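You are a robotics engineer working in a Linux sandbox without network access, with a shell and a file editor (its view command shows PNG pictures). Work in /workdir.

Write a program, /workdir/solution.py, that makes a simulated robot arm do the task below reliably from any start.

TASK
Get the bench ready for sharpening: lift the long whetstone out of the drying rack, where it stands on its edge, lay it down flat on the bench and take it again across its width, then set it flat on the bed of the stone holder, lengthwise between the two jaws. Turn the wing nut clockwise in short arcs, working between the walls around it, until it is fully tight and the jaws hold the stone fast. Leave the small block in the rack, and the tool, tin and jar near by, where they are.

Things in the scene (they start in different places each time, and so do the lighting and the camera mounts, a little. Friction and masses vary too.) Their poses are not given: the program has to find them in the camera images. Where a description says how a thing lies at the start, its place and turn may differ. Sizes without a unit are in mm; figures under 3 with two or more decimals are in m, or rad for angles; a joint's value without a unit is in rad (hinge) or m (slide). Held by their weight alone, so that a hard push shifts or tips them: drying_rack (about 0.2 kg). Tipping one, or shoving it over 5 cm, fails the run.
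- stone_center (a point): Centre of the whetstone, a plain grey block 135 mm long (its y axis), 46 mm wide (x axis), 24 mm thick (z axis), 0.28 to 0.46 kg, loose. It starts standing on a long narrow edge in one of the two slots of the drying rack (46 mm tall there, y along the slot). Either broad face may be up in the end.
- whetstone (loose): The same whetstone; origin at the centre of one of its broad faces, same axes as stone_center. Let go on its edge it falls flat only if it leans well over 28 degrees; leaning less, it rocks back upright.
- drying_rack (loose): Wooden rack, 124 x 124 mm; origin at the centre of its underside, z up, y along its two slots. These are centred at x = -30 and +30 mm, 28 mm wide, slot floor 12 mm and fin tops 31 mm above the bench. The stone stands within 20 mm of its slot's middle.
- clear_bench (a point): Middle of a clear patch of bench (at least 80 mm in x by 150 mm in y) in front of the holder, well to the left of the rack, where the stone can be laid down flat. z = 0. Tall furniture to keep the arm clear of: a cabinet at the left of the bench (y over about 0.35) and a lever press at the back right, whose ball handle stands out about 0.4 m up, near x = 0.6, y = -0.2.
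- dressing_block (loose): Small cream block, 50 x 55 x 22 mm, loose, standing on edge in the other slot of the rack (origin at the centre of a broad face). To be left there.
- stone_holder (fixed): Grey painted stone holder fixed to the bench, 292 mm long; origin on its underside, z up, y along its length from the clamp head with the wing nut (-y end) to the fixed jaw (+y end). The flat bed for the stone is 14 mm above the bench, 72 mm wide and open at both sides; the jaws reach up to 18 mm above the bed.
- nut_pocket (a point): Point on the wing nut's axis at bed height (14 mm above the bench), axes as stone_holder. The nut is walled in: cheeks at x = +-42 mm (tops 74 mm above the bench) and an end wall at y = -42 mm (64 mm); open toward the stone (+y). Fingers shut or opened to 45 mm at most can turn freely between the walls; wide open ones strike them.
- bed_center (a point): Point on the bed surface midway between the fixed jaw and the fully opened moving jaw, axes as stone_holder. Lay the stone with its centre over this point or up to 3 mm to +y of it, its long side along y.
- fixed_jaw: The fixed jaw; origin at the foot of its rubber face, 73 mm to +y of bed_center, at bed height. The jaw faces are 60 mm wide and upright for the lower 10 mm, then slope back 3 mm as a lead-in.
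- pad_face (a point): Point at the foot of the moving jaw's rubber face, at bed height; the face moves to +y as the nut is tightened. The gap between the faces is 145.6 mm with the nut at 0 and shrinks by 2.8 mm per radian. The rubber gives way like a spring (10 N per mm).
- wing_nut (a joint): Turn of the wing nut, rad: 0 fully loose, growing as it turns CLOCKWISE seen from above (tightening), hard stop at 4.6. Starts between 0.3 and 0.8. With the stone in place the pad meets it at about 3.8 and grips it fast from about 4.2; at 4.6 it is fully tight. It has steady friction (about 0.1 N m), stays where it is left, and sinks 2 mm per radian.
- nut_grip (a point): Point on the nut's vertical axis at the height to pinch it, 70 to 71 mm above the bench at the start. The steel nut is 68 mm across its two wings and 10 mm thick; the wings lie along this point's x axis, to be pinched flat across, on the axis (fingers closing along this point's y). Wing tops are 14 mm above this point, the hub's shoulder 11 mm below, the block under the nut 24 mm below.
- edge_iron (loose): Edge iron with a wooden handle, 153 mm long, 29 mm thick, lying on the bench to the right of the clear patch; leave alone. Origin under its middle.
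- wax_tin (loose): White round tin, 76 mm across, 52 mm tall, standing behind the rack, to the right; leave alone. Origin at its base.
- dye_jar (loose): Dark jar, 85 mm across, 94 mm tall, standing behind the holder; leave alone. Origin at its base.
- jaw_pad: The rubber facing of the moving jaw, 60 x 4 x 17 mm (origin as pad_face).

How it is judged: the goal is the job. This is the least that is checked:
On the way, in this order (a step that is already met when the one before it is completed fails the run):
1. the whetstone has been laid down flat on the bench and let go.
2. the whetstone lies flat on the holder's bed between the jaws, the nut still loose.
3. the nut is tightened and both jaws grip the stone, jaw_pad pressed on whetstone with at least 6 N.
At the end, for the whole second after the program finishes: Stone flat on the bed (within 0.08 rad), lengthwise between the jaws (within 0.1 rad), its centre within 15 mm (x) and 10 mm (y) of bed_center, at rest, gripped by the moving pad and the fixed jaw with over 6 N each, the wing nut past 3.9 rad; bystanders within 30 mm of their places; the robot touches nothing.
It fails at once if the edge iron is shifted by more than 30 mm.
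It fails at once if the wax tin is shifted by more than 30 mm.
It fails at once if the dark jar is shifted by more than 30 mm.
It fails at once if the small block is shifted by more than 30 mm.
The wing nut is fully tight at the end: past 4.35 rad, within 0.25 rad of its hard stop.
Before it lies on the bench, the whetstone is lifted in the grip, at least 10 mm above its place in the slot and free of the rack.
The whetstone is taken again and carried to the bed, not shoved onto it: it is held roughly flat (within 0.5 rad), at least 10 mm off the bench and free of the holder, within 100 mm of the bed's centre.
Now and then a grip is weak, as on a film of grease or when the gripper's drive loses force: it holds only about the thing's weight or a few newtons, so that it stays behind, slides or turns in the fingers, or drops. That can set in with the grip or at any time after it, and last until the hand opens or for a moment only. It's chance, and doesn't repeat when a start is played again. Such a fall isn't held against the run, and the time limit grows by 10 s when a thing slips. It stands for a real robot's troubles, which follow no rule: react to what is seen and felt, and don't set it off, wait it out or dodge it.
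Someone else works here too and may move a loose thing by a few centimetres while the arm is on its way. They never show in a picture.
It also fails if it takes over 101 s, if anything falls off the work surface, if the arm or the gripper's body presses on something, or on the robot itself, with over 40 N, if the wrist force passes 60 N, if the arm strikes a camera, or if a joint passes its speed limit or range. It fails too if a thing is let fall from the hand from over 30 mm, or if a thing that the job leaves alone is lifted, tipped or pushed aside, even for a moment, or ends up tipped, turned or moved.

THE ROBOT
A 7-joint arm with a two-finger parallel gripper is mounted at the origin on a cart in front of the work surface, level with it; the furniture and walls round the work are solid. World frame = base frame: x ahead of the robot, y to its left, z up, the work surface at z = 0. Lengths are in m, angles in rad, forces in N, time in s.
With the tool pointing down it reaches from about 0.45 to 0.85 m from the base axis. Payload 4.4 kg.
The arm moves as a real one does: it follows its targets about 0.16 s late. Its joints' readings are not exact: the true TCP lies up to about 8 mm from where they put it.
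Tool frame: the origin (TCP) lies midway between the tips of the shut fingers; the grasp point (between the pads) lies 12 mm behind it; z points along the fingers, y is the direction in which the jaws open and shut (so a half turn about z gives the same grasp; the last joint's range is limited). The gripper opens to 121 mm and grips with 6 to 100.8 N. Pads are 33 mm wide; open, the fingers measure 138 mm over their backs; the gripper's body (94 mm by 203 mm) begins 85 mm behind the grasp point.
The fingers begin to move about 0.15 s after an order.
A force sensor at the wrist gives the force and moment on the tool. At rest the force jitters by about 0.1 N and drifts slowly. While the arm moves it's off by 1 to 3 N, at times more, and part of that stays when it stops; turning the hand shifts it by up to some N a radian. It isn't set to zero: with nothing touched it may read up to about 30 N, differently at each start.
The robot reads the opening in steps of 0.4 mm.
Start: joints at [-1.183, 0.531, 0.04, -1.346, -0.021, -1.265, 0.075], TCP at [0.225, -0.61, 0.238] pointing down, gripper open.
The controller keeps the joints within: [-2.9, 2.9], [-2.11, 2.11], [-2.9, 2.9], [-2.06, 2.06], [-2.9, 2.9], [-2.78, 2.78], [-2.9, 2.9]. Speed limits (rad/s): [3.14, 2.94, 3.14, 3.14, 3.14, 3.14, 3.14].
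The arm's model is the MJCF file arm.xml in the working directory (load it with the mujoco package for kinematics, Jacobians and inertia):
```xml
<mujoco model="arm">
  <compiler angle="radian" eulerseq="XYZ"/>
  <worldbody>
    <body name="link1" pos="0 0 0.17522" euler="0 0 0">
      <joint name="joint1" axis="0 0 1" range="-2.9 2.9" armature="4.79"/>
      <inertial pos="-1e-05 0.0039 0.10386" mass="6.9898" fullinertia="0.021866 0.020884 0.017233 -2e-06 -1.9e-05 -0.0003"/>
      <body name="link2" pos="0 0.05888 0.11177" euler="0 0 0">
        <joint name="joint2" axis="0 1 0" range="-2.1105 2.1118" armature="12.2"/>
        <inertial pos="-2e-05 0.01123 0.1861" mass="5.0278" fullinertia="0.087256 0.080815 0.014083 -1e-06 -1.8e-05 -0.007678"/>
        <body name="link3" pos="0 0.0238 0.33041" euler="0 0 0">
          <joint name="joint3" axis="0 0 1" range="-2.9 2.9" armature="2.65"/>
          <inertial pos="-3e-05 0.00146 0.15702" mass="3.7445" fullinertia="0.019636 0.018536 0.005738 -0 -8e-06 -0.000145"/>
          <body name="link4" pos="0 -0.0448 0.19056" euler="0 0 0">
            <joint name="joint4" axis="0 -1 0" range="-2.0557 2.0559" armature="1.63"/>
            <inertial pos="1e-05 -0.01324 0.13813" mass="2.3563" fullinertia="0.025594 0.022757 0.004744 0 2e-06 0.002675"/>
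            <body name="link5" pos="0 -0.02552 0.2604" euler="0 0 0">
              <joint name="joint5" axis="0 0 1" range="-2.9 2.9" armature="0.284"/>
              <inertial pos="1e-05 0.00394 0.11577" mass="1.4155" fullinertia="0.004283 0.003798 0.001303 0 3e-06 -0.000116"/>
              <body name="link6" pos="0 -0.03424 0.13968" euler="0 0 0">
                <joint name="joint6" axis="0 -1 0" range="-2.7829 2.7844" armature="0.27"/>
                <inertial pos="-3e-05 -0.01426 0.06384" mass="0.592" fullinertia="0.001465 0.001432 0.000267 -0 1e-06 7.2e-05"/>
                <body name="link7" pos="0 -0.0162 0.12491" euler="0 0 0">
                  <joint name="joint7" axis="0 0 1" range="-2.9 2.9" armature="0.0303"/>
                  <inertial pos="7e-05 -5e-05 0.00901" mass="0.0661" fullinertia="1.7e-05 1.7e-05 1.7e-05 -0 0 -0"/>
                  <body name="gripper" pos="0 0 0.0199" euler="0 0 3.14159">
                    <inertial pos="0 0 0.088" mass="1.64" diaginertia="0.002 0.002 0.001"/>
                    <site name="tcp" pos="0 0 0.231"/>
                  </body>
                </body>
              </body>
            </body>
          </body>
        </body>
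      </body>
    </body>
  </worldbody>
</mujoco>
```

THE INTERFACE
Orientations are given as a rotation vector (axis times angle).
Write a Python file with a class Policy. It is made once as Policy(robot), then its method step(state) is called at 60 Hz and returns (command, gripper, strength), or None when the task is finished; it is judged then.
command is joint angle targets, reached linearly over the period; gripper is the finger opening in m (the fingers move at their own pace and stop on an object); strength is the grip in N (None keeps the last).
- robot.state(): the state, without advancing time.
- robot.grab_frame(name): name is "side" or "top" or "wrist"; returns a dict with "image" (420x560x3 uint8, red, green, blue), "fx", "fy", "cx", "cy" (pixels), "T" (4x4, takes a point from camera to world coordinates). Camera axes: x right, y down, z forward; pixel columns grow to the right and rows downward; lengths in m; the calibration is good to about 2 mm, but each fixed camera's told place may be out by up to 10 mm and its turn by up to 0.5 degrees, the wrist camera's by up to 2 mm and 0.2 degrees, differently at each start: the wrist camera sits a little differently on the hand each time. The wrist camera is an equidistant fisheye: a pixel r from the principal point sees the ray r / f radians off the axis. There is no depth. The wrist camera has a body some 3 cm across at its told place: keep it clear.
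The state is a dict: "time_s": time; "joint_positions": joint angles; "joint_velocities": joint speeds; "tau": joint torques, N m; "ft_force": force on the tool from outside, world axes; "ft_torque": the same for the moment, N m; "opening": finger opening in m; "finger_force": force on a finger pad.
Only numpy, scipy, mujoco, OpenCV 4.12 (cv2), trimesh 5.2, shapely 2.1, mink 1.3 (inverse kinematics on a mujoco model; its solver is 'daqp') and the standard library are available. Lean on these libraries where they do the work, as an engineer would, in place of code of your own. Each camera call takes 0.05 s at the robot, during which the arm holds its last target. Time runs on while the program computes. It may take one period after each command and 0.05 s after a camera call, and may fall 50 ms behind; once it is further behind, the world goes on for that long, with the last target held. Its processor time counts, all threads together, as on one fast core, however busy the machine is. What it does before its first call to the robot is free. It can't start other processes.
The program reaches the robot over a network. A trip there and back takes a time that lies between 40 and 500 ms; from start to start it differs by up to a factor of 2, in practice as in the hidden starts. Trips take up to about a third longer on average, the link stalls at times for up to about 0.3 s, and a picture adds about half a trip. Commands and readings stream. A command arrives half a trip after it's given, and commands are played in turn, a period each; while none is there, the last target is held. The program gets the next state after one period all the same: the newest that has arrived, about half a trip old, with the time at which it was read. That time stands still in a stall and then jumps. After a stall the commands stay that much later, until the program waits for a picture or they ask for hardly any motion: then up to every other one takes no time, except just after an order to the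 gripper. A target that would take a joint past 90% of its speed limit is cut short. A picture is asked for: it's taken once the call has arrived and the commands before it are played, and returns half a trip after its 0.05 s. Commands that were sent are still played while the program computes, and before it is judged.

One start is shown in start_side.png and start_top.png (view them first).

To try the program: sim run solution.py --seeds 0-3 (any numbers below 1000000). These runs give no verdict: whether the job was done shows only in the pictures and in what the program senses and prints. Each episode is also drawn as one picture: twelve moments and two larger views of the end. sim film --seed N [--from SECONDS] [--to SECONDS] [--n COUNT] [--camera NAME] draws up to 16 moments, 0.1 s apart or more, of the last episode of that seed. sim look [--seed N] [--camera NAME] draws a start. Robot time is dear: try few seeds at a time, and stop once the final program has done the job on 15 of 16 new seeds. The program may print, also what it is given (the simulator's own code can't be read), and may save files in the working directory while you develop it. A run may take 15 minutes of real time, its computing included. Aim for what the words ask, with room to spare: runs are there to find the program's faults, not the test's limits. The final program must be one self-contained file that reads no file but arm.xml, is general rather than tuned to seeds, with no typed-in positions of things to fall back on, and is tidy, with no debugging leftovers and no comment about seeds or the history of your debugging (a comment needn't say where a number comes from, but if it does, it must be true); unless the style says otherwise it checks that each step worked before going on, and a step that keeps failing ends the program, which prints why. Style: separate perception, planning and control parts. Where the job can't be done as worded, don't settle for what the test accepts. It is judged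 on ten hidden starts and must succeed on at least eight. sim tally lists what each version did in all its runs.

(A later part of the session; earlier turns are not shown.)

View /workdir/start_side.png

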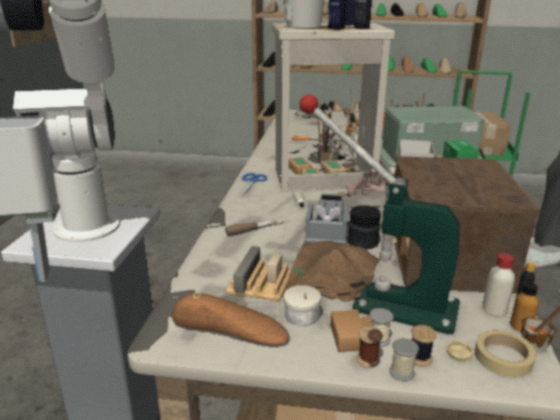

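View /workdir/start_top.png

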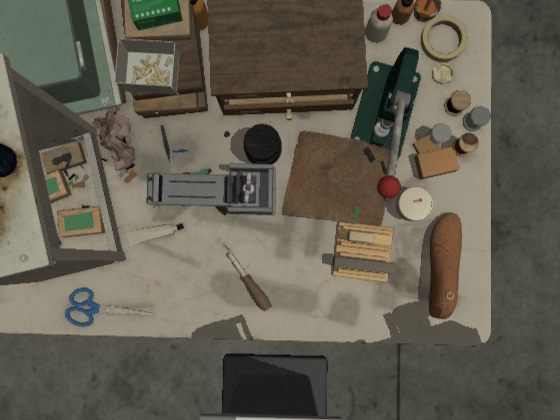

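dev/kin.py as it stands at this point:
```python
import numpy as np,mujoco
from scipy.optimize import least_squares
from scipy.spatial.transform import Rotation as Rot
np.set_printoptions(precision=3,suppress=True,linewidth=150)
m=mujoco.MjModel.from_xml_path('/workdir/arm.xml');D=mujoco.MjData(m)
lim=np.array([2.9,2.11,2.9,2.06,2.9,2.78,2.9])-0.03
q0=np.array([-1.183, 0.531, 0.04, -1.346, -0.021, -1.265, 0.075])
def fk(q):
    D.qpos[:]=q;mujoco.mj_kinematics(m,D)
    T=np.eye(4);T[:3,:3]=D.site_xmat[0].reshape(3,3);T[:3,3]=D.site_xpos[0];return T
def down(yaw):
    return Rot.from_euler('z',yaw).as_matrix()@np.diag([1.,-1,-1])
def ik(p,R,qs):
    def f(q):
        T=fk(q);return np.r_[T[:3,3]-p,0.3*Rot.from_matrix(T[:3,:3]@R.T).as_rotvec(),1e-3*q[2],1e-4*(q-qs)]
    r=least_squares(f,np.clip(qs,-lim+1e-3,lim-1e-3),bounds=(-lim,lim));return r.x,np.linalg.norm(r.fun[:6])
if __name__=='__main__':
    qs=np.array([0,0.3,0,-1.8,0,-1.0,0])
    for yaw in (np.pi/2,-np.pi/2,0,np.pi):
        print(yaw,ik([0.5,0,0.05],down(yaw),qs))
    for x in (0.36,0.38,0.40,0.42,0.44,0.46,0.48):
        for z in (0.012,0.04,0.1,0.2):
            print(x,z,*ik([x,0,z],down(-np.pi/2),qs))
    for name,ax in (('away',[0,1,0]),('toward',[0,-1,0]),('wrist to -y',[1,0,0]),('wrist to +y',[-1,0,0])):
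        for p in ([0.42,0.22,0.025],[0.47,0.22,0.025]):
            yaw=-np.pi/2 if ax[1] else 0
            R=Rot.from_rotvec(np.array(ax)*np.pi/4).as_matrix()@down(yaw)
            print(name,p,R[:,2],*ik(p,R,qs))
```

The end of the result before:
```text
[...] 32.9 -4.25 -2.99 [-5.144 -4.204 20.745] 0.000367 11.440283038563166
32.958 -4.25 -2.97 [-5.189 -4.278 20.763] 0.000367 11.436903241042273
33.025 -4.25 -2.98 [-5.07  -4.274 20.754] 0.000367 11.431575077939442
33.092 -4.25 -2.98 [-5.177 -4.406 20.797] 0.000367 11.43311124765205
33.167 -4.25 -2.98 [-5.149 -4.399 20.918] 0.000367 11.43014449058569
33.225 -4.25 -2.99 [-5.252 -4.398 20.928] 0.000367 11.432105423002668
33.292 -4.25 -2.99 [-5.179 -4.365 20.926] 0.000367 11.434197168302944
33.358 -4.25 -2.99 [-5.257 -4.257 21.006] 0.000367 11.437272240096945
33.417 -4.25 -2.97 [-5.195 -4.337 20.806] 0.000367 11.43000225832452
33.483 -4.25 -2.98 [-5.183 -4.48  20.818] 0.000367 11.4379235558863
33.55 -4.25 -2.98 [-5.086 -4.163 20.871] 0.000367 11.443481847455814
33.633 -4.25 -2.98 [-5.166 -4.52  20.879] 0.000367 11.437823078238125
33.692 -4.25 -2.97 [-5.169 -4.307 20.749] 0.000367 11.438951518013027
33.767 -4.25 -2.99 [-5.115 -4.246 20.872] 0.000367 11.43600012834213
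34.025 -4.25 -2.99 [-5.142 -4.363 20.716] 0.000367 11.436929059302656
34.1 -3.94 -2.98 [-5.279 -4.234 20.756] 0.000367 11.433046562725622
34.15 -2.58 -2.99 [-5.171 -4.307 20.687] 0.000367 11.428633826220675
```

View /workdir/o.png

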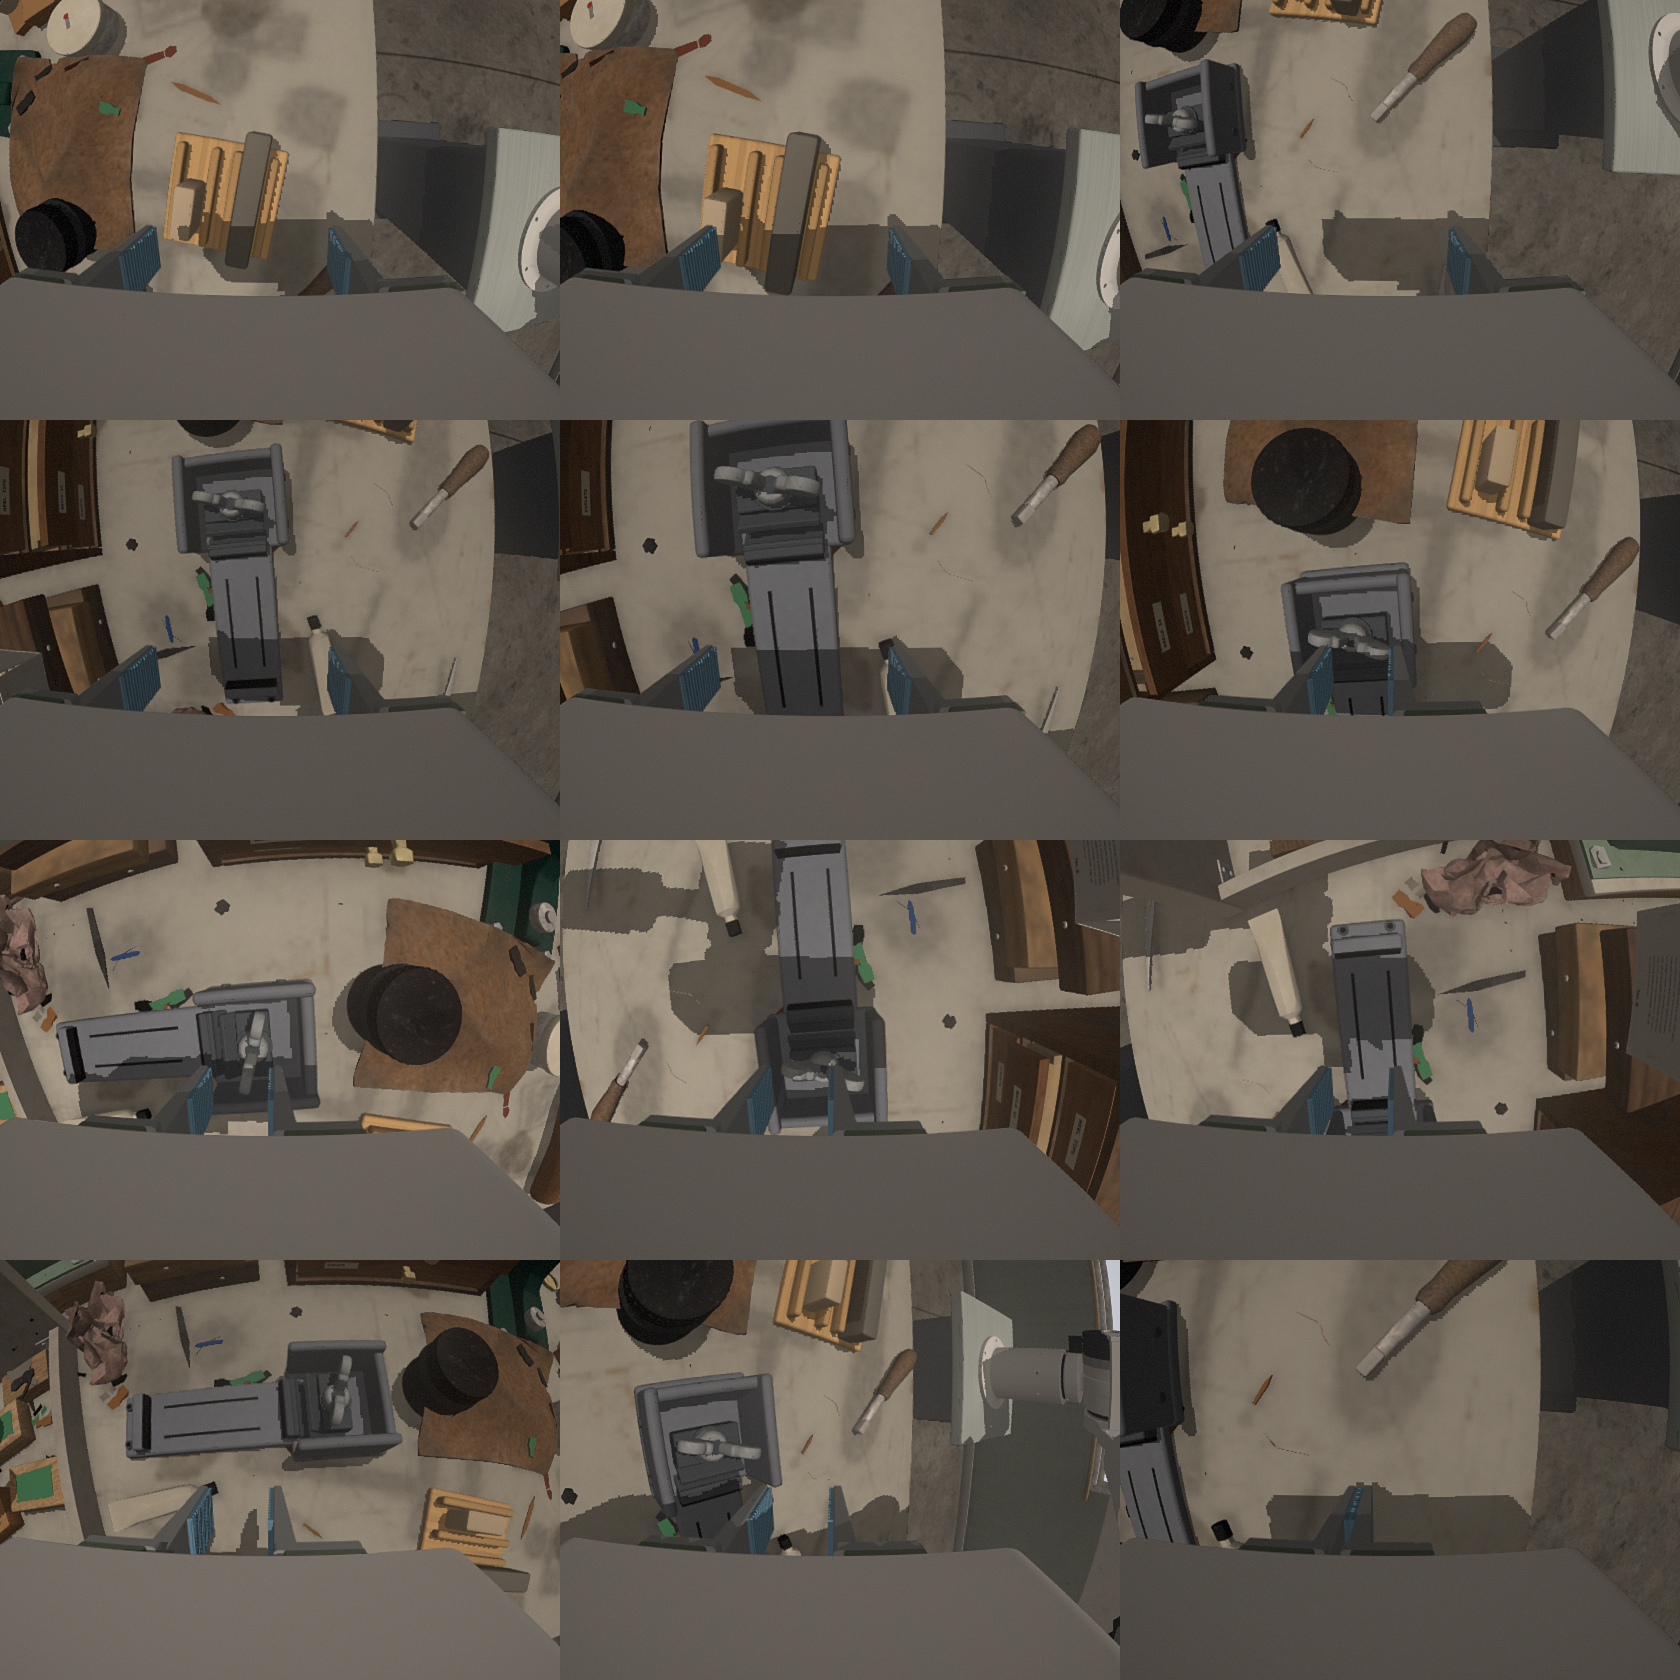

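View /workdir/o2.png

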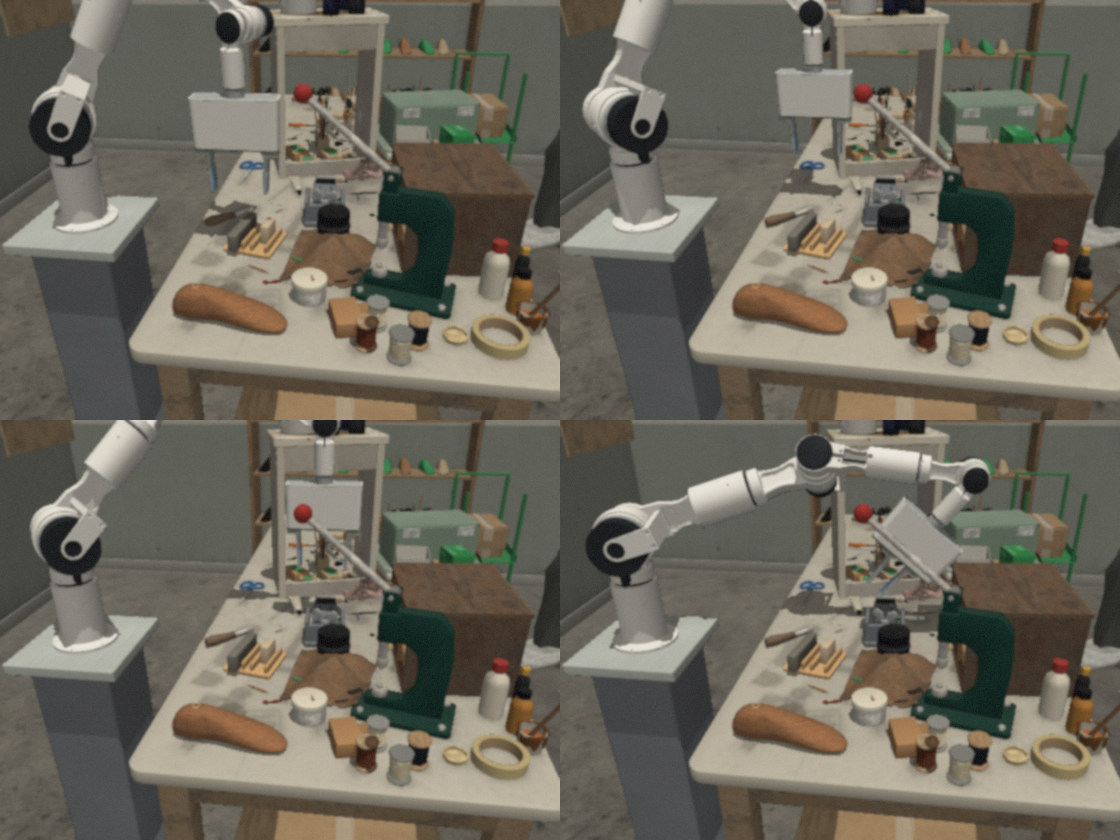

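```bash
cd /workdir; cat > dev/c.py <<'E'
import pickle,sys;sys.path.insert(0,'dev')
import numpy as np,cv2
fr,log=pickle.load(open('data/p1.pkl','rb'))
def crop(i,x0,y0,w,h,s):
    im=fr[i]['image'][y0:y0+h,x0:x0+w,::-1].astype(float)
    im=(255*(im/200)**0.75).clip(0,255).astype('u1')
    return cv2.resize(im,None,fx=s,fy=s,interpolation=cv2.INTER_CUBIC)
a=crop(10,110,0,200,200,4);b=crop(12,160,110,200,200,4);c=crop(14,170,50,200,200,4);d=crop(16,50,100,200,200,4)
cv2.imwrite('o.png',np.vstack([np.hstack([a,b]),np.hstack([c,d])]))
a=crop(4,120,110,200,200,4);b=crop(15,110,60,300,150,2.6667)
b2=crop(8,90,150,300,150,2.6667)
cv2.imwrite('o2.png',np.hstack([a,np.vstack([b,b2])]))
E
python dev/c.py
```

View /workdir/o.png

View /workdir/o2.png

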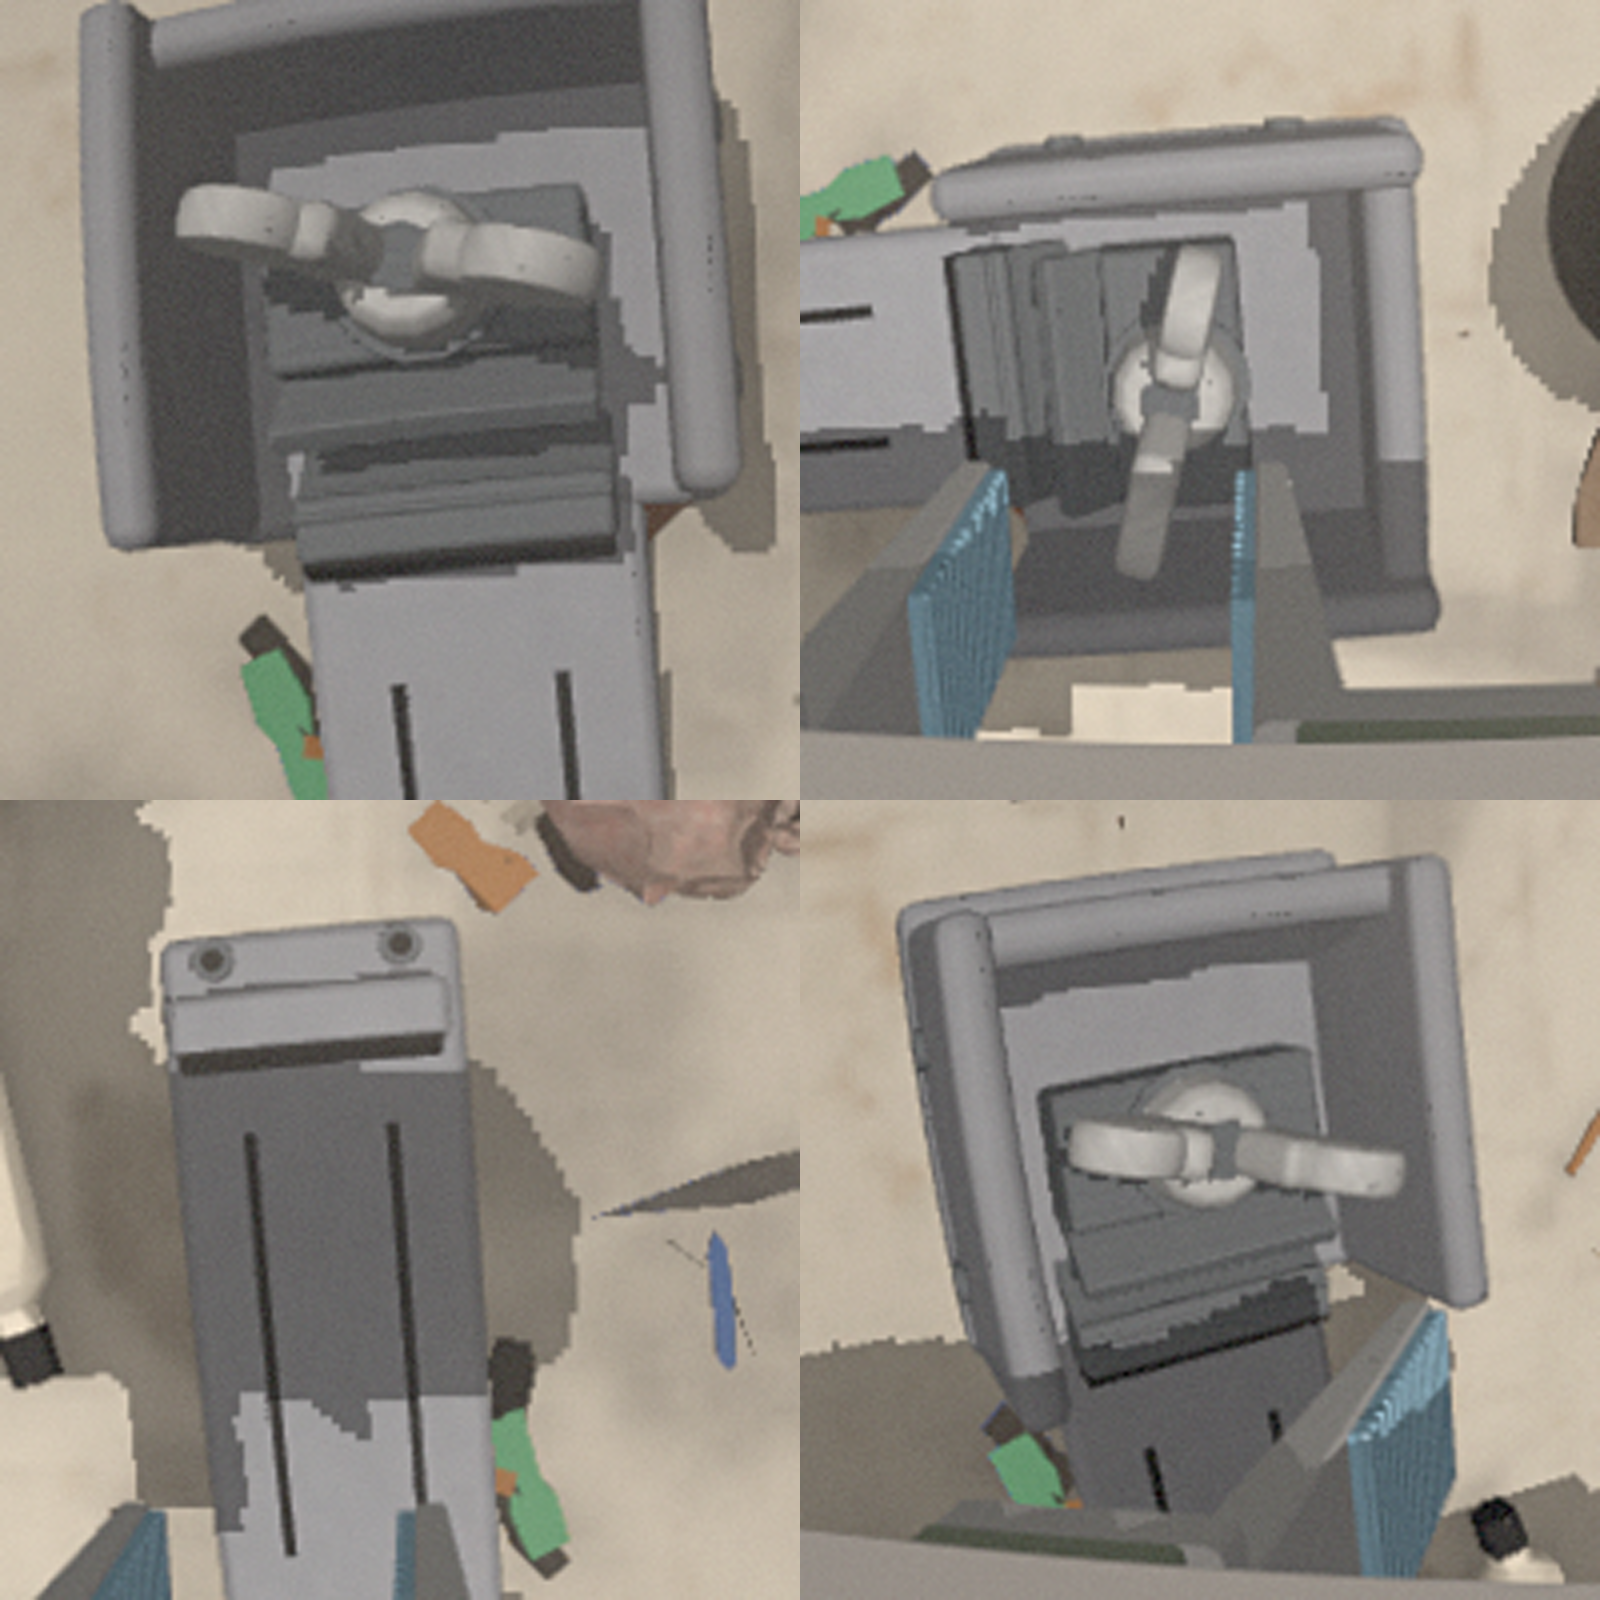

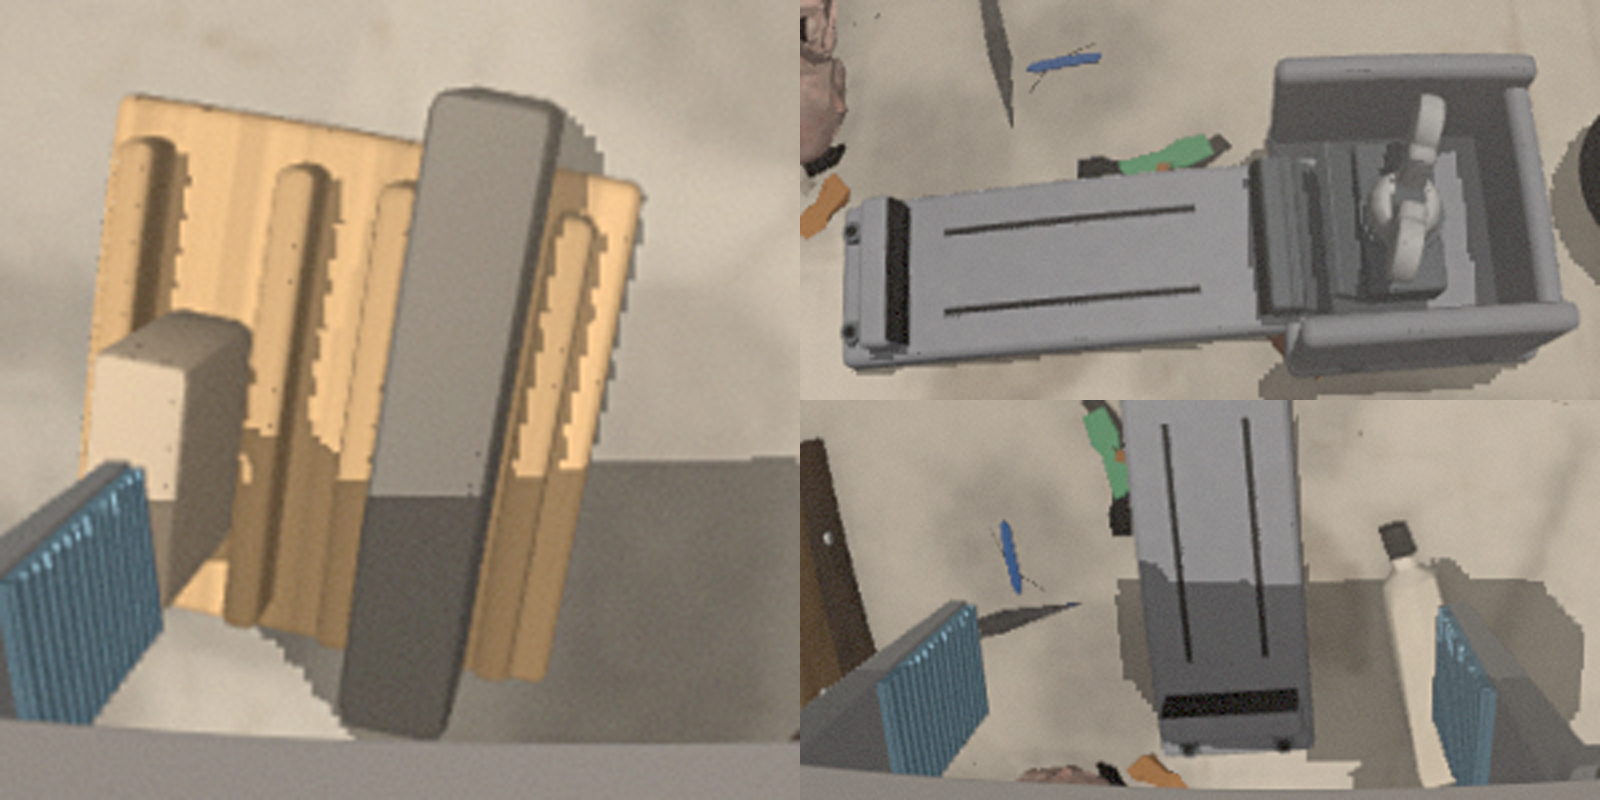

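```bash
cd /workdir; cat > dev/d.py <<'E'
import pickle,sys;sys.path.insert(0,'dev')
import numpy as np,cv2
np.set_printoptions(precision=1,suppress=True)
fr,log=pickle.load(open('data/p1.pkl','rb'))
C={10:(110,0,4,0,0),12:(160,110,4,800,0),14:(170,50,4,0,800),16:(50,100,4,800,800),15:(110,60,2.6667,800,0),8:(90,150,2.6667,800,400)}
def ray(i,X,Y):
    x0,y0,s,ox,oy=C[i];f=fr[i]
    u=x0+(X-ox+.5)/s-.5;v=y0+(Y-oy+.5)/s-.5
    a=np.array([(u-f['cx'])/f['fx'],(v-f['cy'])/f['fy']]);t=np.linalg.norm(a)
    return f['T'][:3,3],f['T'][:3,:3]@np.r_[a/t*np.sin(t),np.cos(t)]
def tri(obs):
    A=0;b=0
    for o in obs:
        c,d=ray(*o);M=np.eye(3)-np.outer(d,d);A=A+M;b=b+M@c
    p=np.linalg.solve(A,b)
    return p*1e3,np.array([np.linalg.norm(np.cross(p-ray(*o)[0],ray(*o)[1]))*1e3 for o in obs])
P={'g front far':[(14,250,1133),(15,945,312),(8,1265,657)],
'g back far':[(14,392,1123),(15,945,233),(8,1189,661)],
'g front near':[(14,291,1556),(15,1200,288),(8,1246,418),(10,563,671),(12,888,442),(16,1274,1411)],
'g back near':[(15,1194,208),(8,1165,424),(10,399,685),(12,872,311),(16,1149,1448)],
'jaw foot front':[(14,181,1076),(15,908,345),(8,1298,688)],
'jaw foot back':[(14,442,1052),(15,909,205),(8,1163,695)],
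'jaw top front':[(14,179,1054),(15,887,345),(8,1299,709)],
'jaw top back':[(14,444,1031),(15,887,198),(8,1161,719)],
'pad foot back':[(10,305,582),(16,1090,1387)],
'pad foot front':[(10,616,557),(16,1324,1321)],
'nut c':[(10,398,255),(12,1170,402),(16,1226,1152)],
'rail back +y':[(10,130,535),(12,945,195),(15,1285,70),(16,1045,1415)],
'rail back -y':[(10,108,15),(12,1410,155),(15,1527,67),(16,960,922)],
'rail front +y':[(10,708,478),(15,1312,332),(16,1466,1297)],
'rail front -y':[(12,1430,605),(15,1570,315),(16,1428,866)],
'wing back':[(10,180,212),(12,1198,250),(16,1072,1145),(15,1434,98)],
'wing front':[(10,597,275),(12,1137,575),(16,1402,1175),(15,1405,280)],
}
R={k:tri(o) for k,o in P.items()}
g=np.array([R[k][0] for k in list(P)[:4]]);c=g.mean(0);y=(g[0]+g[1]-g[2]-g[3]);y[2]=0;y/=np.linalg.norm(y);M=np.array([[y[1],-y[0],0],y,[0,0,1]])
print(c,np.degrees(np.arctan2(-y[0],y[1])))
for k in R:print(k,M@(R[k][0]-c)+[0,0,14],R[k][1])
E
python dev/d.py
```

```text
[643.7 225.   14. ] 4.8025195617775704
g front far [-16.7  52.3  15.9] [0.8 2.1 2.2]
g back far [16.7 51.5 16.2] [0.9 2.3 2.4]
g front near [-17.1 -52.1  13.8] [1.8 2.3 1.1 1.6 1.2 2. ]
g back near [ 17.1 -51.8  10.1] [2.  1.4 1.6 2.2 1.4]
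jaw foot front [-30.1  66.8  21.1] [1.  1.7 2.5]
jaw foot back [30.  66.7 18.2] [1.  2.1 2.6]
jaw top front [-29.8  72.5  28.9] [1.2 2.6 2.2]
jaw top back [29.8 71.4 32. ] [1.1 2.5 2.3]
pad foot back [ 31.5 -76.8  23.4] [1.2 1.2]
pad foot front [-29.2 -75.3  22.6] [1.3 1.3]
nut c [   0.  -129.4   61.7] [1.2 1.7 1.7]
rail back +y [ 47.8 -88.7  65.7] [2.1 2.1 1.3 2.1]
rail back -y [  46.9 -181.2   64.1] [1.9 1.6 2.4 2.5]
rail front +y [-47.1 -87.4  64.3] [1.8 0.9 1. ]
rail front -y [ -49.6 -180.    64.3] [0.9 1.9 1.7]
wing back [  32.3 -139.2   70.8] [2.1 2.2 1.8 1.5]
wing front [ -33.2 -119.4   72. ] [2.3 1.8 1.1 1.3]
```

```bash
cd /workdir; mkdir -p data/top; for i in $(seq 1 12); do cp pics/look_$((i+4)).png data/top/$i.png; done; time (for s in $(seq 13 48); do p=$(sim look --seed $s --camera top | awk '{print $2}'); cp $p data/top/$s.png; done); cat > dev/e.py <<'E'
import pickle,numpy as np,cv2
d=pickle.load(open('data/p0.pkl','rb'))
A=0;b=0
for c in ('top','side'):
    f=d[c];im=f['image'].astype(float)
    m=((im[...,0]>2.2*im[...,1])&(im[...,0]>80)).astype('u1')
    n,l,s,ce=cv2.connectedComponentsWithStats(m);k=1+np.argmax(s[1:,4]);print(s[k],ce[k])
    r=f['T'][:3,:3]@[(ce[k][0]-f['cx'])/f['fx'],(ce[k][1]-f['cy'])/f['fy'],1];r/=np.linalg.norm(r)
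    M=np.eye(3)-np.outer(r,r);A=A+M;b=b+M@f['T'][:3,3]
print(np.linalg.solve(A,b))
fr,log=pickle.load(open('data/p1.pkl','rb'))
im=fr[2]['image'][...,::-1];im2=fr[12]['image'][...,::-1]
cv2.imwrite('o.png',np.vstack([cv2.resize(i[210:310,100:400],None,fx=5,fy=5,interpolation=cv2.INTER_CUBIC) for i in (im,im2,d['wrist']['image'][...,::-1])]))
E
python dev/e.py
```

View /workdir/o.png

```text
[374 152  21  22 368] [383.88586957 162.54076087]
[295  85  17  17 219] [302.50228311  92.73972603]
[ 0.62308437 -0.17672681  0.40610761]

real	2m38.525s
user	0m1.344s
sys	0m0.521s
```

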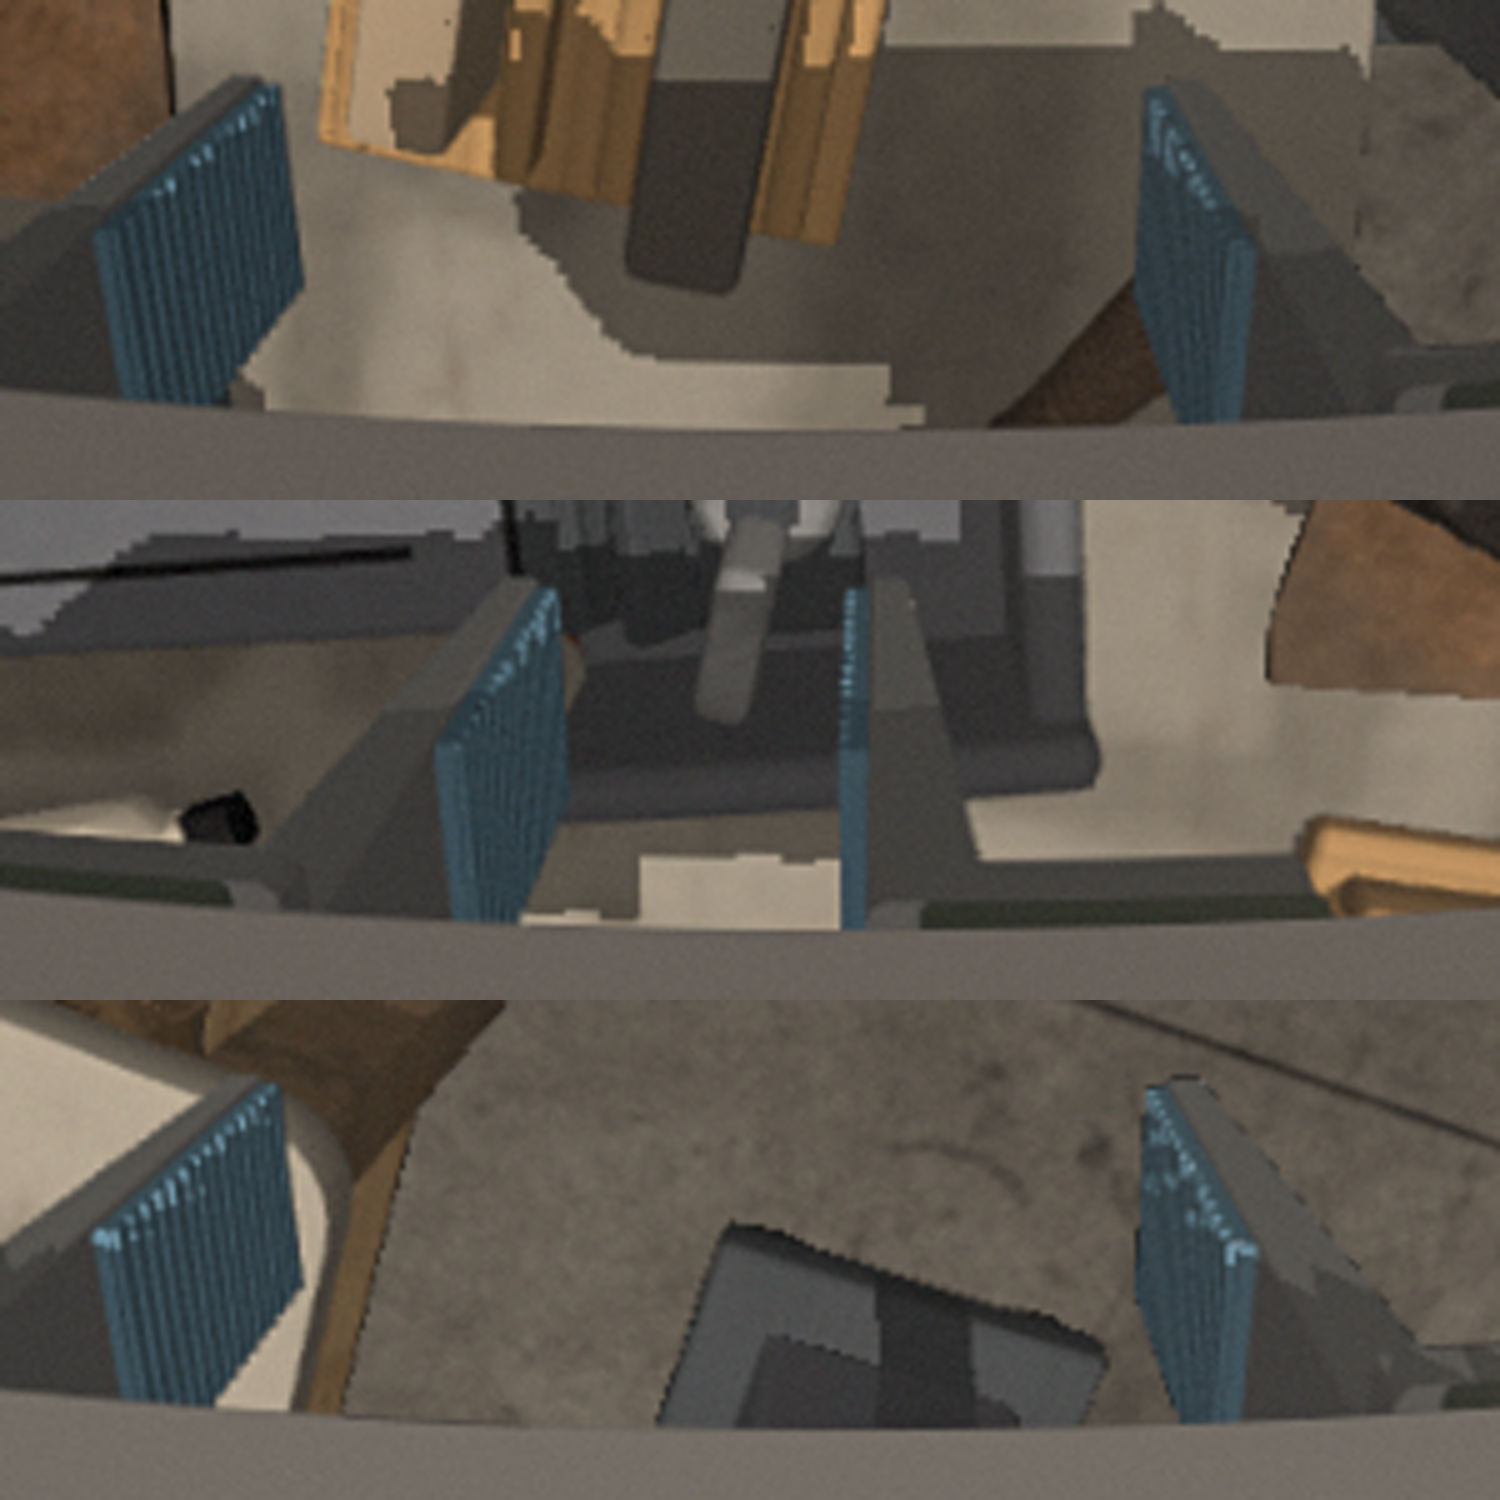

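```bash
cd /workdir; cat > dev/per.py <<'E'
from dataclasses import dataclass

import cv2
import mink
import mujoco
import numpy as np
from scipy import ndimage
from scipy.spatial.transform import Rotation

cv2.setNumThreads(1)
MM = 1e-3


def pose(position=(0, 0, 0), rotation=np.eye(3)):
    T = np.eye(4)
    T[:3, :3], T[:3, 3] = rotation, position
    return T


def turn(x=0.0, y=0.0, z=0.0):
    return Rotation.from_rotvec([x, y, z]).as_matrix()


def apply(T, points):
    return np.asarray(points) @ T[:3, :3].T + T[:3, 3]


def nudged(T, delta):
    """T shifted by delta[:3] and turned about its origin by delta[3:], both in its own axes."""
    return T @ pose(delta[:3], turn(*delta[3:]))


def unit(v):
    return v / (np.linalg.norm(v, axis=-1, keepdims=True) + 1e-12)


class View:
    def __init__(self, frame, fisheye=False):
        self.T = np.array(frame["T"])
        self.focal = np.array([frame["fx"], frame["fy"]])
        self.centre = np.array([frame["cx"], frame["cy"]])
        self.fisheye = fisheye
        r, g, b = cv2.split(np.log(cv2.GaussianBlur(frame["image"].astype(np.float32), (0, 0), 0.6) + 6))
        self.image = cv2.merge([(r + g + b) / 3, r - b, g - (r + b) / 2])
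        self.valid = np.ones(r.shape, np.float32)

    def project(self, points):
        p = (np.asarray(points) - self.T[:3, 3]) @ self.T[:3, :3]
        if self.fisheye:
            radius = np.hypot(p[..., 0], p[..., 1]) + 1e-12
            scale = np.arctan2(radius, p[..., 2]) / radius
        else:
            scale = 1 / p[..., 2]
        return p[..., :2] * scale[..., None] * self.focal + self.centre

    def sample(self, pixels):
        grid = pixels.reshape(len(pixels), -1, 2).astype(np.float32)
        colour = cv2.remap(self.image, grid, None, cv2.INTER_LINEAR, borderMode=cv2.BORDER_REPLICATE)
        valid = cv2.remap(self.valid, grid, None, cv2.INTER_LINEAR) > 0.99
        return colour.reshape(pixels.shape[:-1] + (3,)), valid.reshape(pixels.shape[:-1])


STEP, DARK_LINE, BLUE = range(3)


class Outline:
    """Short straight pieces of a thing's visible edges, in the thing's own frame."""

    def __init__(self):
        self.pieces = []

    def add(self, a, b, bright=(0, 0, 0), kind=STEP, weight=1.0, size=20 * MM):
        a, b = np.asarray(a, float), np.asarray(b, float)
        ends = np.linspace(a, b, max(1, round(np.linalg.norm(b - a) / size)) + 1)
        self.pieces += [(p, q, bright, kind, weight) for p, q in zip(ends, ends[1:])]

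    def arrays(self):
        return [np.array(column) for column in zip(*self.pieces)]


def find_edges(view, T, outline, reach):
    a, b, bright, kind, weight = outline.arrays()
    along = np.linspace(0.1, 0.9, 7)[None, :, None]
    points = a[:, None] * (1 - along) + b[:, None] * along
    pixels = view.project(apply(T, points))
    normal = unit(pixels[:, -1] - pixels[:, 0]) @ np.array([[0, 1.0], [-1, 0]])
    middle = points[:, 3]
    side = np.sum((view.project(apply(T, middle + bright * MM)) - pixels[:, 3]) * normal, axis=1)
    polarity = np.sign(np.round(side, 6))[:, None]

    offsets = np.arange(-reach - 3, reach + 3.1, 0.5)
    colour, valid = view.sample(pixels[:, :, None] + offsets[:, None] * normal[:, None, None])
    profile, valid = colour.mean(axis=1), valid.all(axis=1)
    slope = (np.roll(profile, -2, axis=1) - np.roll(profile, 2, axis=1)) / 2
    light = slope[..., 0] * np.where(slope[..., 0] * polarity < 0, 0.25, 1.0)
    step = np.sqrt(light ** 2 + 0.5 * slope[..., 1] ** 2 + 0.5 * slope[..., 2] ** 2)
    level = profile[..., 0]
    line = (np.minimum(np.roll(level, 6, axis=1), np.roll(level, -6, axis=1)) - level) / 3
    blue = -slope[..., 1] * polarity
    response = np.choose(kind[:, None], [step, line, blue])
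    before, after = np.roll(response, 1, axis=1), np.roll(response, -1, axis=1)
    peak = (response > before) & (response >= after) & (response > 0.008) & (np.abs(offsets) <= reach)
    peak &= ndimage.minimum_filter1d(valid, 7, axis=1)
    strength = np.where(peak, response / (np.abs(response) + 0.04), 0)
    place = offsets + 0.25 * (after - before) / np.maximum(2 * response - before - after, 1e-9)
    best = np.argsort(-strength, axis=1)[:, :6]
    seen = valid[:, len(offsets) // 2]

    jacobian = np.stack([np.sum((view.project(apply(nudged(T, 1e-4 * d), middle)) - pixels[:, 3]) * normal, axis=1)
                         for d in np.eye(6)], axis=1) / 1e-4
    return (np.take_along_axis(place, best, 1)[seen], np.take_along_axis(strength, best, 1)[seen],
            jacobian[seen], weight[seen])


@dataclass
class Fit:
    T: np.ndarray
    score: float
    seen: float


def fit_outline(view, T, outline_at, spread):
    """Pose near T (within about `spread` along and about its axes) whose outline matches the picture best."""
    spread, total = np.asarray(spread, float), np.zeros(6)
    random = np.random.default_rng(0)
    for tries, reach in ((1500, 14), (0, 4), (0, 3)):
        outline = outline_at(apply(np.linalg.inv(T), view.T[:3, 3]))
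        place, strength, jacobian, weight = find_edges(view, T, outline, reach)
        if len(weight) < 4:
            return Fit(T, 0.0, 0.0)
        J = jacobian * spread

        def match(steps, blur):
            miss = place - (steps @ J.T)[..., None]
            quality = strength * np.exp(-0.5 * (miss / blur) ** 2)
            pick = quality.argmax(axis=2)[..., None]
            quality, miss = (np.take_along_axis(v, pick, 2)[..., 0] for v in (quality, miss))
            return quality * weight, miss, quality @ weight - 0.15 * np.sum((steps + total) ** 2, axis=1)

        steps = np.vstack([np.zeros(6), random.normal(size=(tries, 6)) * (spread > 0)])
        steps = steps[np.argsort(-match(steps, 2.0)[2])[:30]]
        for blur in (2.0, 1.5, 1.2, 1.0, 1.0) if tries else (1.0, 1.0):
            quality, miss, _ = match(steps, blur)
            normal = np.einsum("sn,ni,nj->sij", quality, J, J) + 0.3 * blur ** 2 * np.eye(6)
            pull = (quality * miss) @ J - 0.3 * blur ** 2 * (steps + total)
            steps = steps + np.linalg.solve(normal, pull[..., None])[..., 0]
        quality, _, merit = match(steps, 1.0)
        best = merit.argmax()
        total += steps[best]
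        T = nudged(T, steps[best] * spread)
    return Fit(T, quality[best].sum() / weight.sum(), weight.sum() / outline.arrays()[4].sum())
E
cat > dev/vis.py <<'E'
import cv2,numpy as np
def draw(frame,view,items,s=4,pad=25,gain=200,size=None):
    """items: (T, outline_at, colour)"""
    from per import apply
    segs=[]
    for T,oa,col in items:
        a,b,*_=oa(apply(np.linalg.inv(T),view.T[:3,3])).arrays()
        a,b=a+(b-a)*.25,b+(a-b)*.25
        segs+=[(p,q,col) for p,q in zip(view.project(apply(T,a)),view.project(apply(T,b)))]
    P=np.array([x[0] for x in segs]+[x[1] for x in segs])
    lo=np.maximum(P.min(0)-pad,0).astype(int);hi=np.minimum(P.max(0)+pad,[560,420]).astype(int)
    if size:
        c=(lo+hi)//2;h=np.array(size)//2;lo=np.clip(c-h,0,np.array([560,420])-2*h);hi=lo+2*h
    im=frame['image'][lo[1]:hi[1],lo[0]:hi[0],::-1].astype(float)
    im=cv2.resize((255*(im/gain)**0.75).clip(0,255).astype('u1'),None,fx=s,fy=s,interpolation=cv2.INTER_CUBIC)
    for p,q,col in segs:
        f=lambda p:tuple((((p-lo+.5)*s-.5)*16).astype(int))
        cv2.line(im,f(p),f(q),col,1,cv2.LINE_AA,4)
    return im
def tile(ims,n):
    h=max(i.shape[0] for i in ims);w=max(i.shape[1] for i in ims)
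    ims=[np.pad(i,((0,h-i.shape[0]),(0,w-i.shape[1]),(0,0))) for i in ims]
    while len(ims)%n:ims.append(ims[0]*0)
    return np.vstack([np.hstack(ims[i:i+n]) for i in range(0,len(ims),n)])
E
cat > dev/f.py <<'E'
import pickle,sys;sys.path.insert(0,'dev')
from per import *;from vis import *;from kin import fk
from scipy.optimize import least_squares
np.set_printoptions(precision=2,suppress=True,linewidth=150)
fr,log=pickle.load(open('data/p1.pkl','rb'))
def pads(o,t=0.003,L=0.040,w=0.0165,z0=0):
    O=Outline()
    for s in(-1,1):
        y=s*o/2
        O.add((-.014,y,z0),(.014,y,z0),(0,s,0),BLUE,size=.01)
        O.add((-w,y,-.002),(-w,y,-.014),(-1,0,0),BLUE,size=.006)
        O.add((w,y+s*t,-.003),(w,y+s*t,-L+.003),(1,0,0),BLUE,size=.012)
        O.add((w-.002,y+s*t*0,-L),(0,y+s*t*0,-L),(0,-s,0),BLUE,weight=1e-6,size=.01)
    return O
ims=[]
for i in (2,4,5,8,10,12):
    f=fr[i];v=View(f,True);T=fk(f['state']['joint_positions']);o=f['state']['opening']
    r=fit_outline(v,T,lambda c:pads(o),[.002,.002,.002,0,0,0]);print(o,(np.linalg.inv(T)@r.T)[:3,3]*1e3,r.score)
    if i in(2,12):ims.append(draw(f,v,[(r.T,lambda c:pads(o),(0,0,255))],s=6,pad=10))
cv2.imwrite('o.png',tile(ims,1))
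E
python dev/f.py
```

View /workdir/o.png

```text
0.12111 [ 0.09 -1.84 -1.62] 0.31399380483535144
0.12111 [-0.   -1.88 -1.34] 0.31543334231497777
0.12111 [ 2.84 -1.85 -1.68] 0.32740517796470425
0.12111 [ 0.35 -1.62 -1.83] 0.31607730711688076
0.12111 [ 2.64 -1.8  -1.69] 0.3815295718289588
0.040003 [ 3.55 -2.61  2.79] 0.40700775637641845
```

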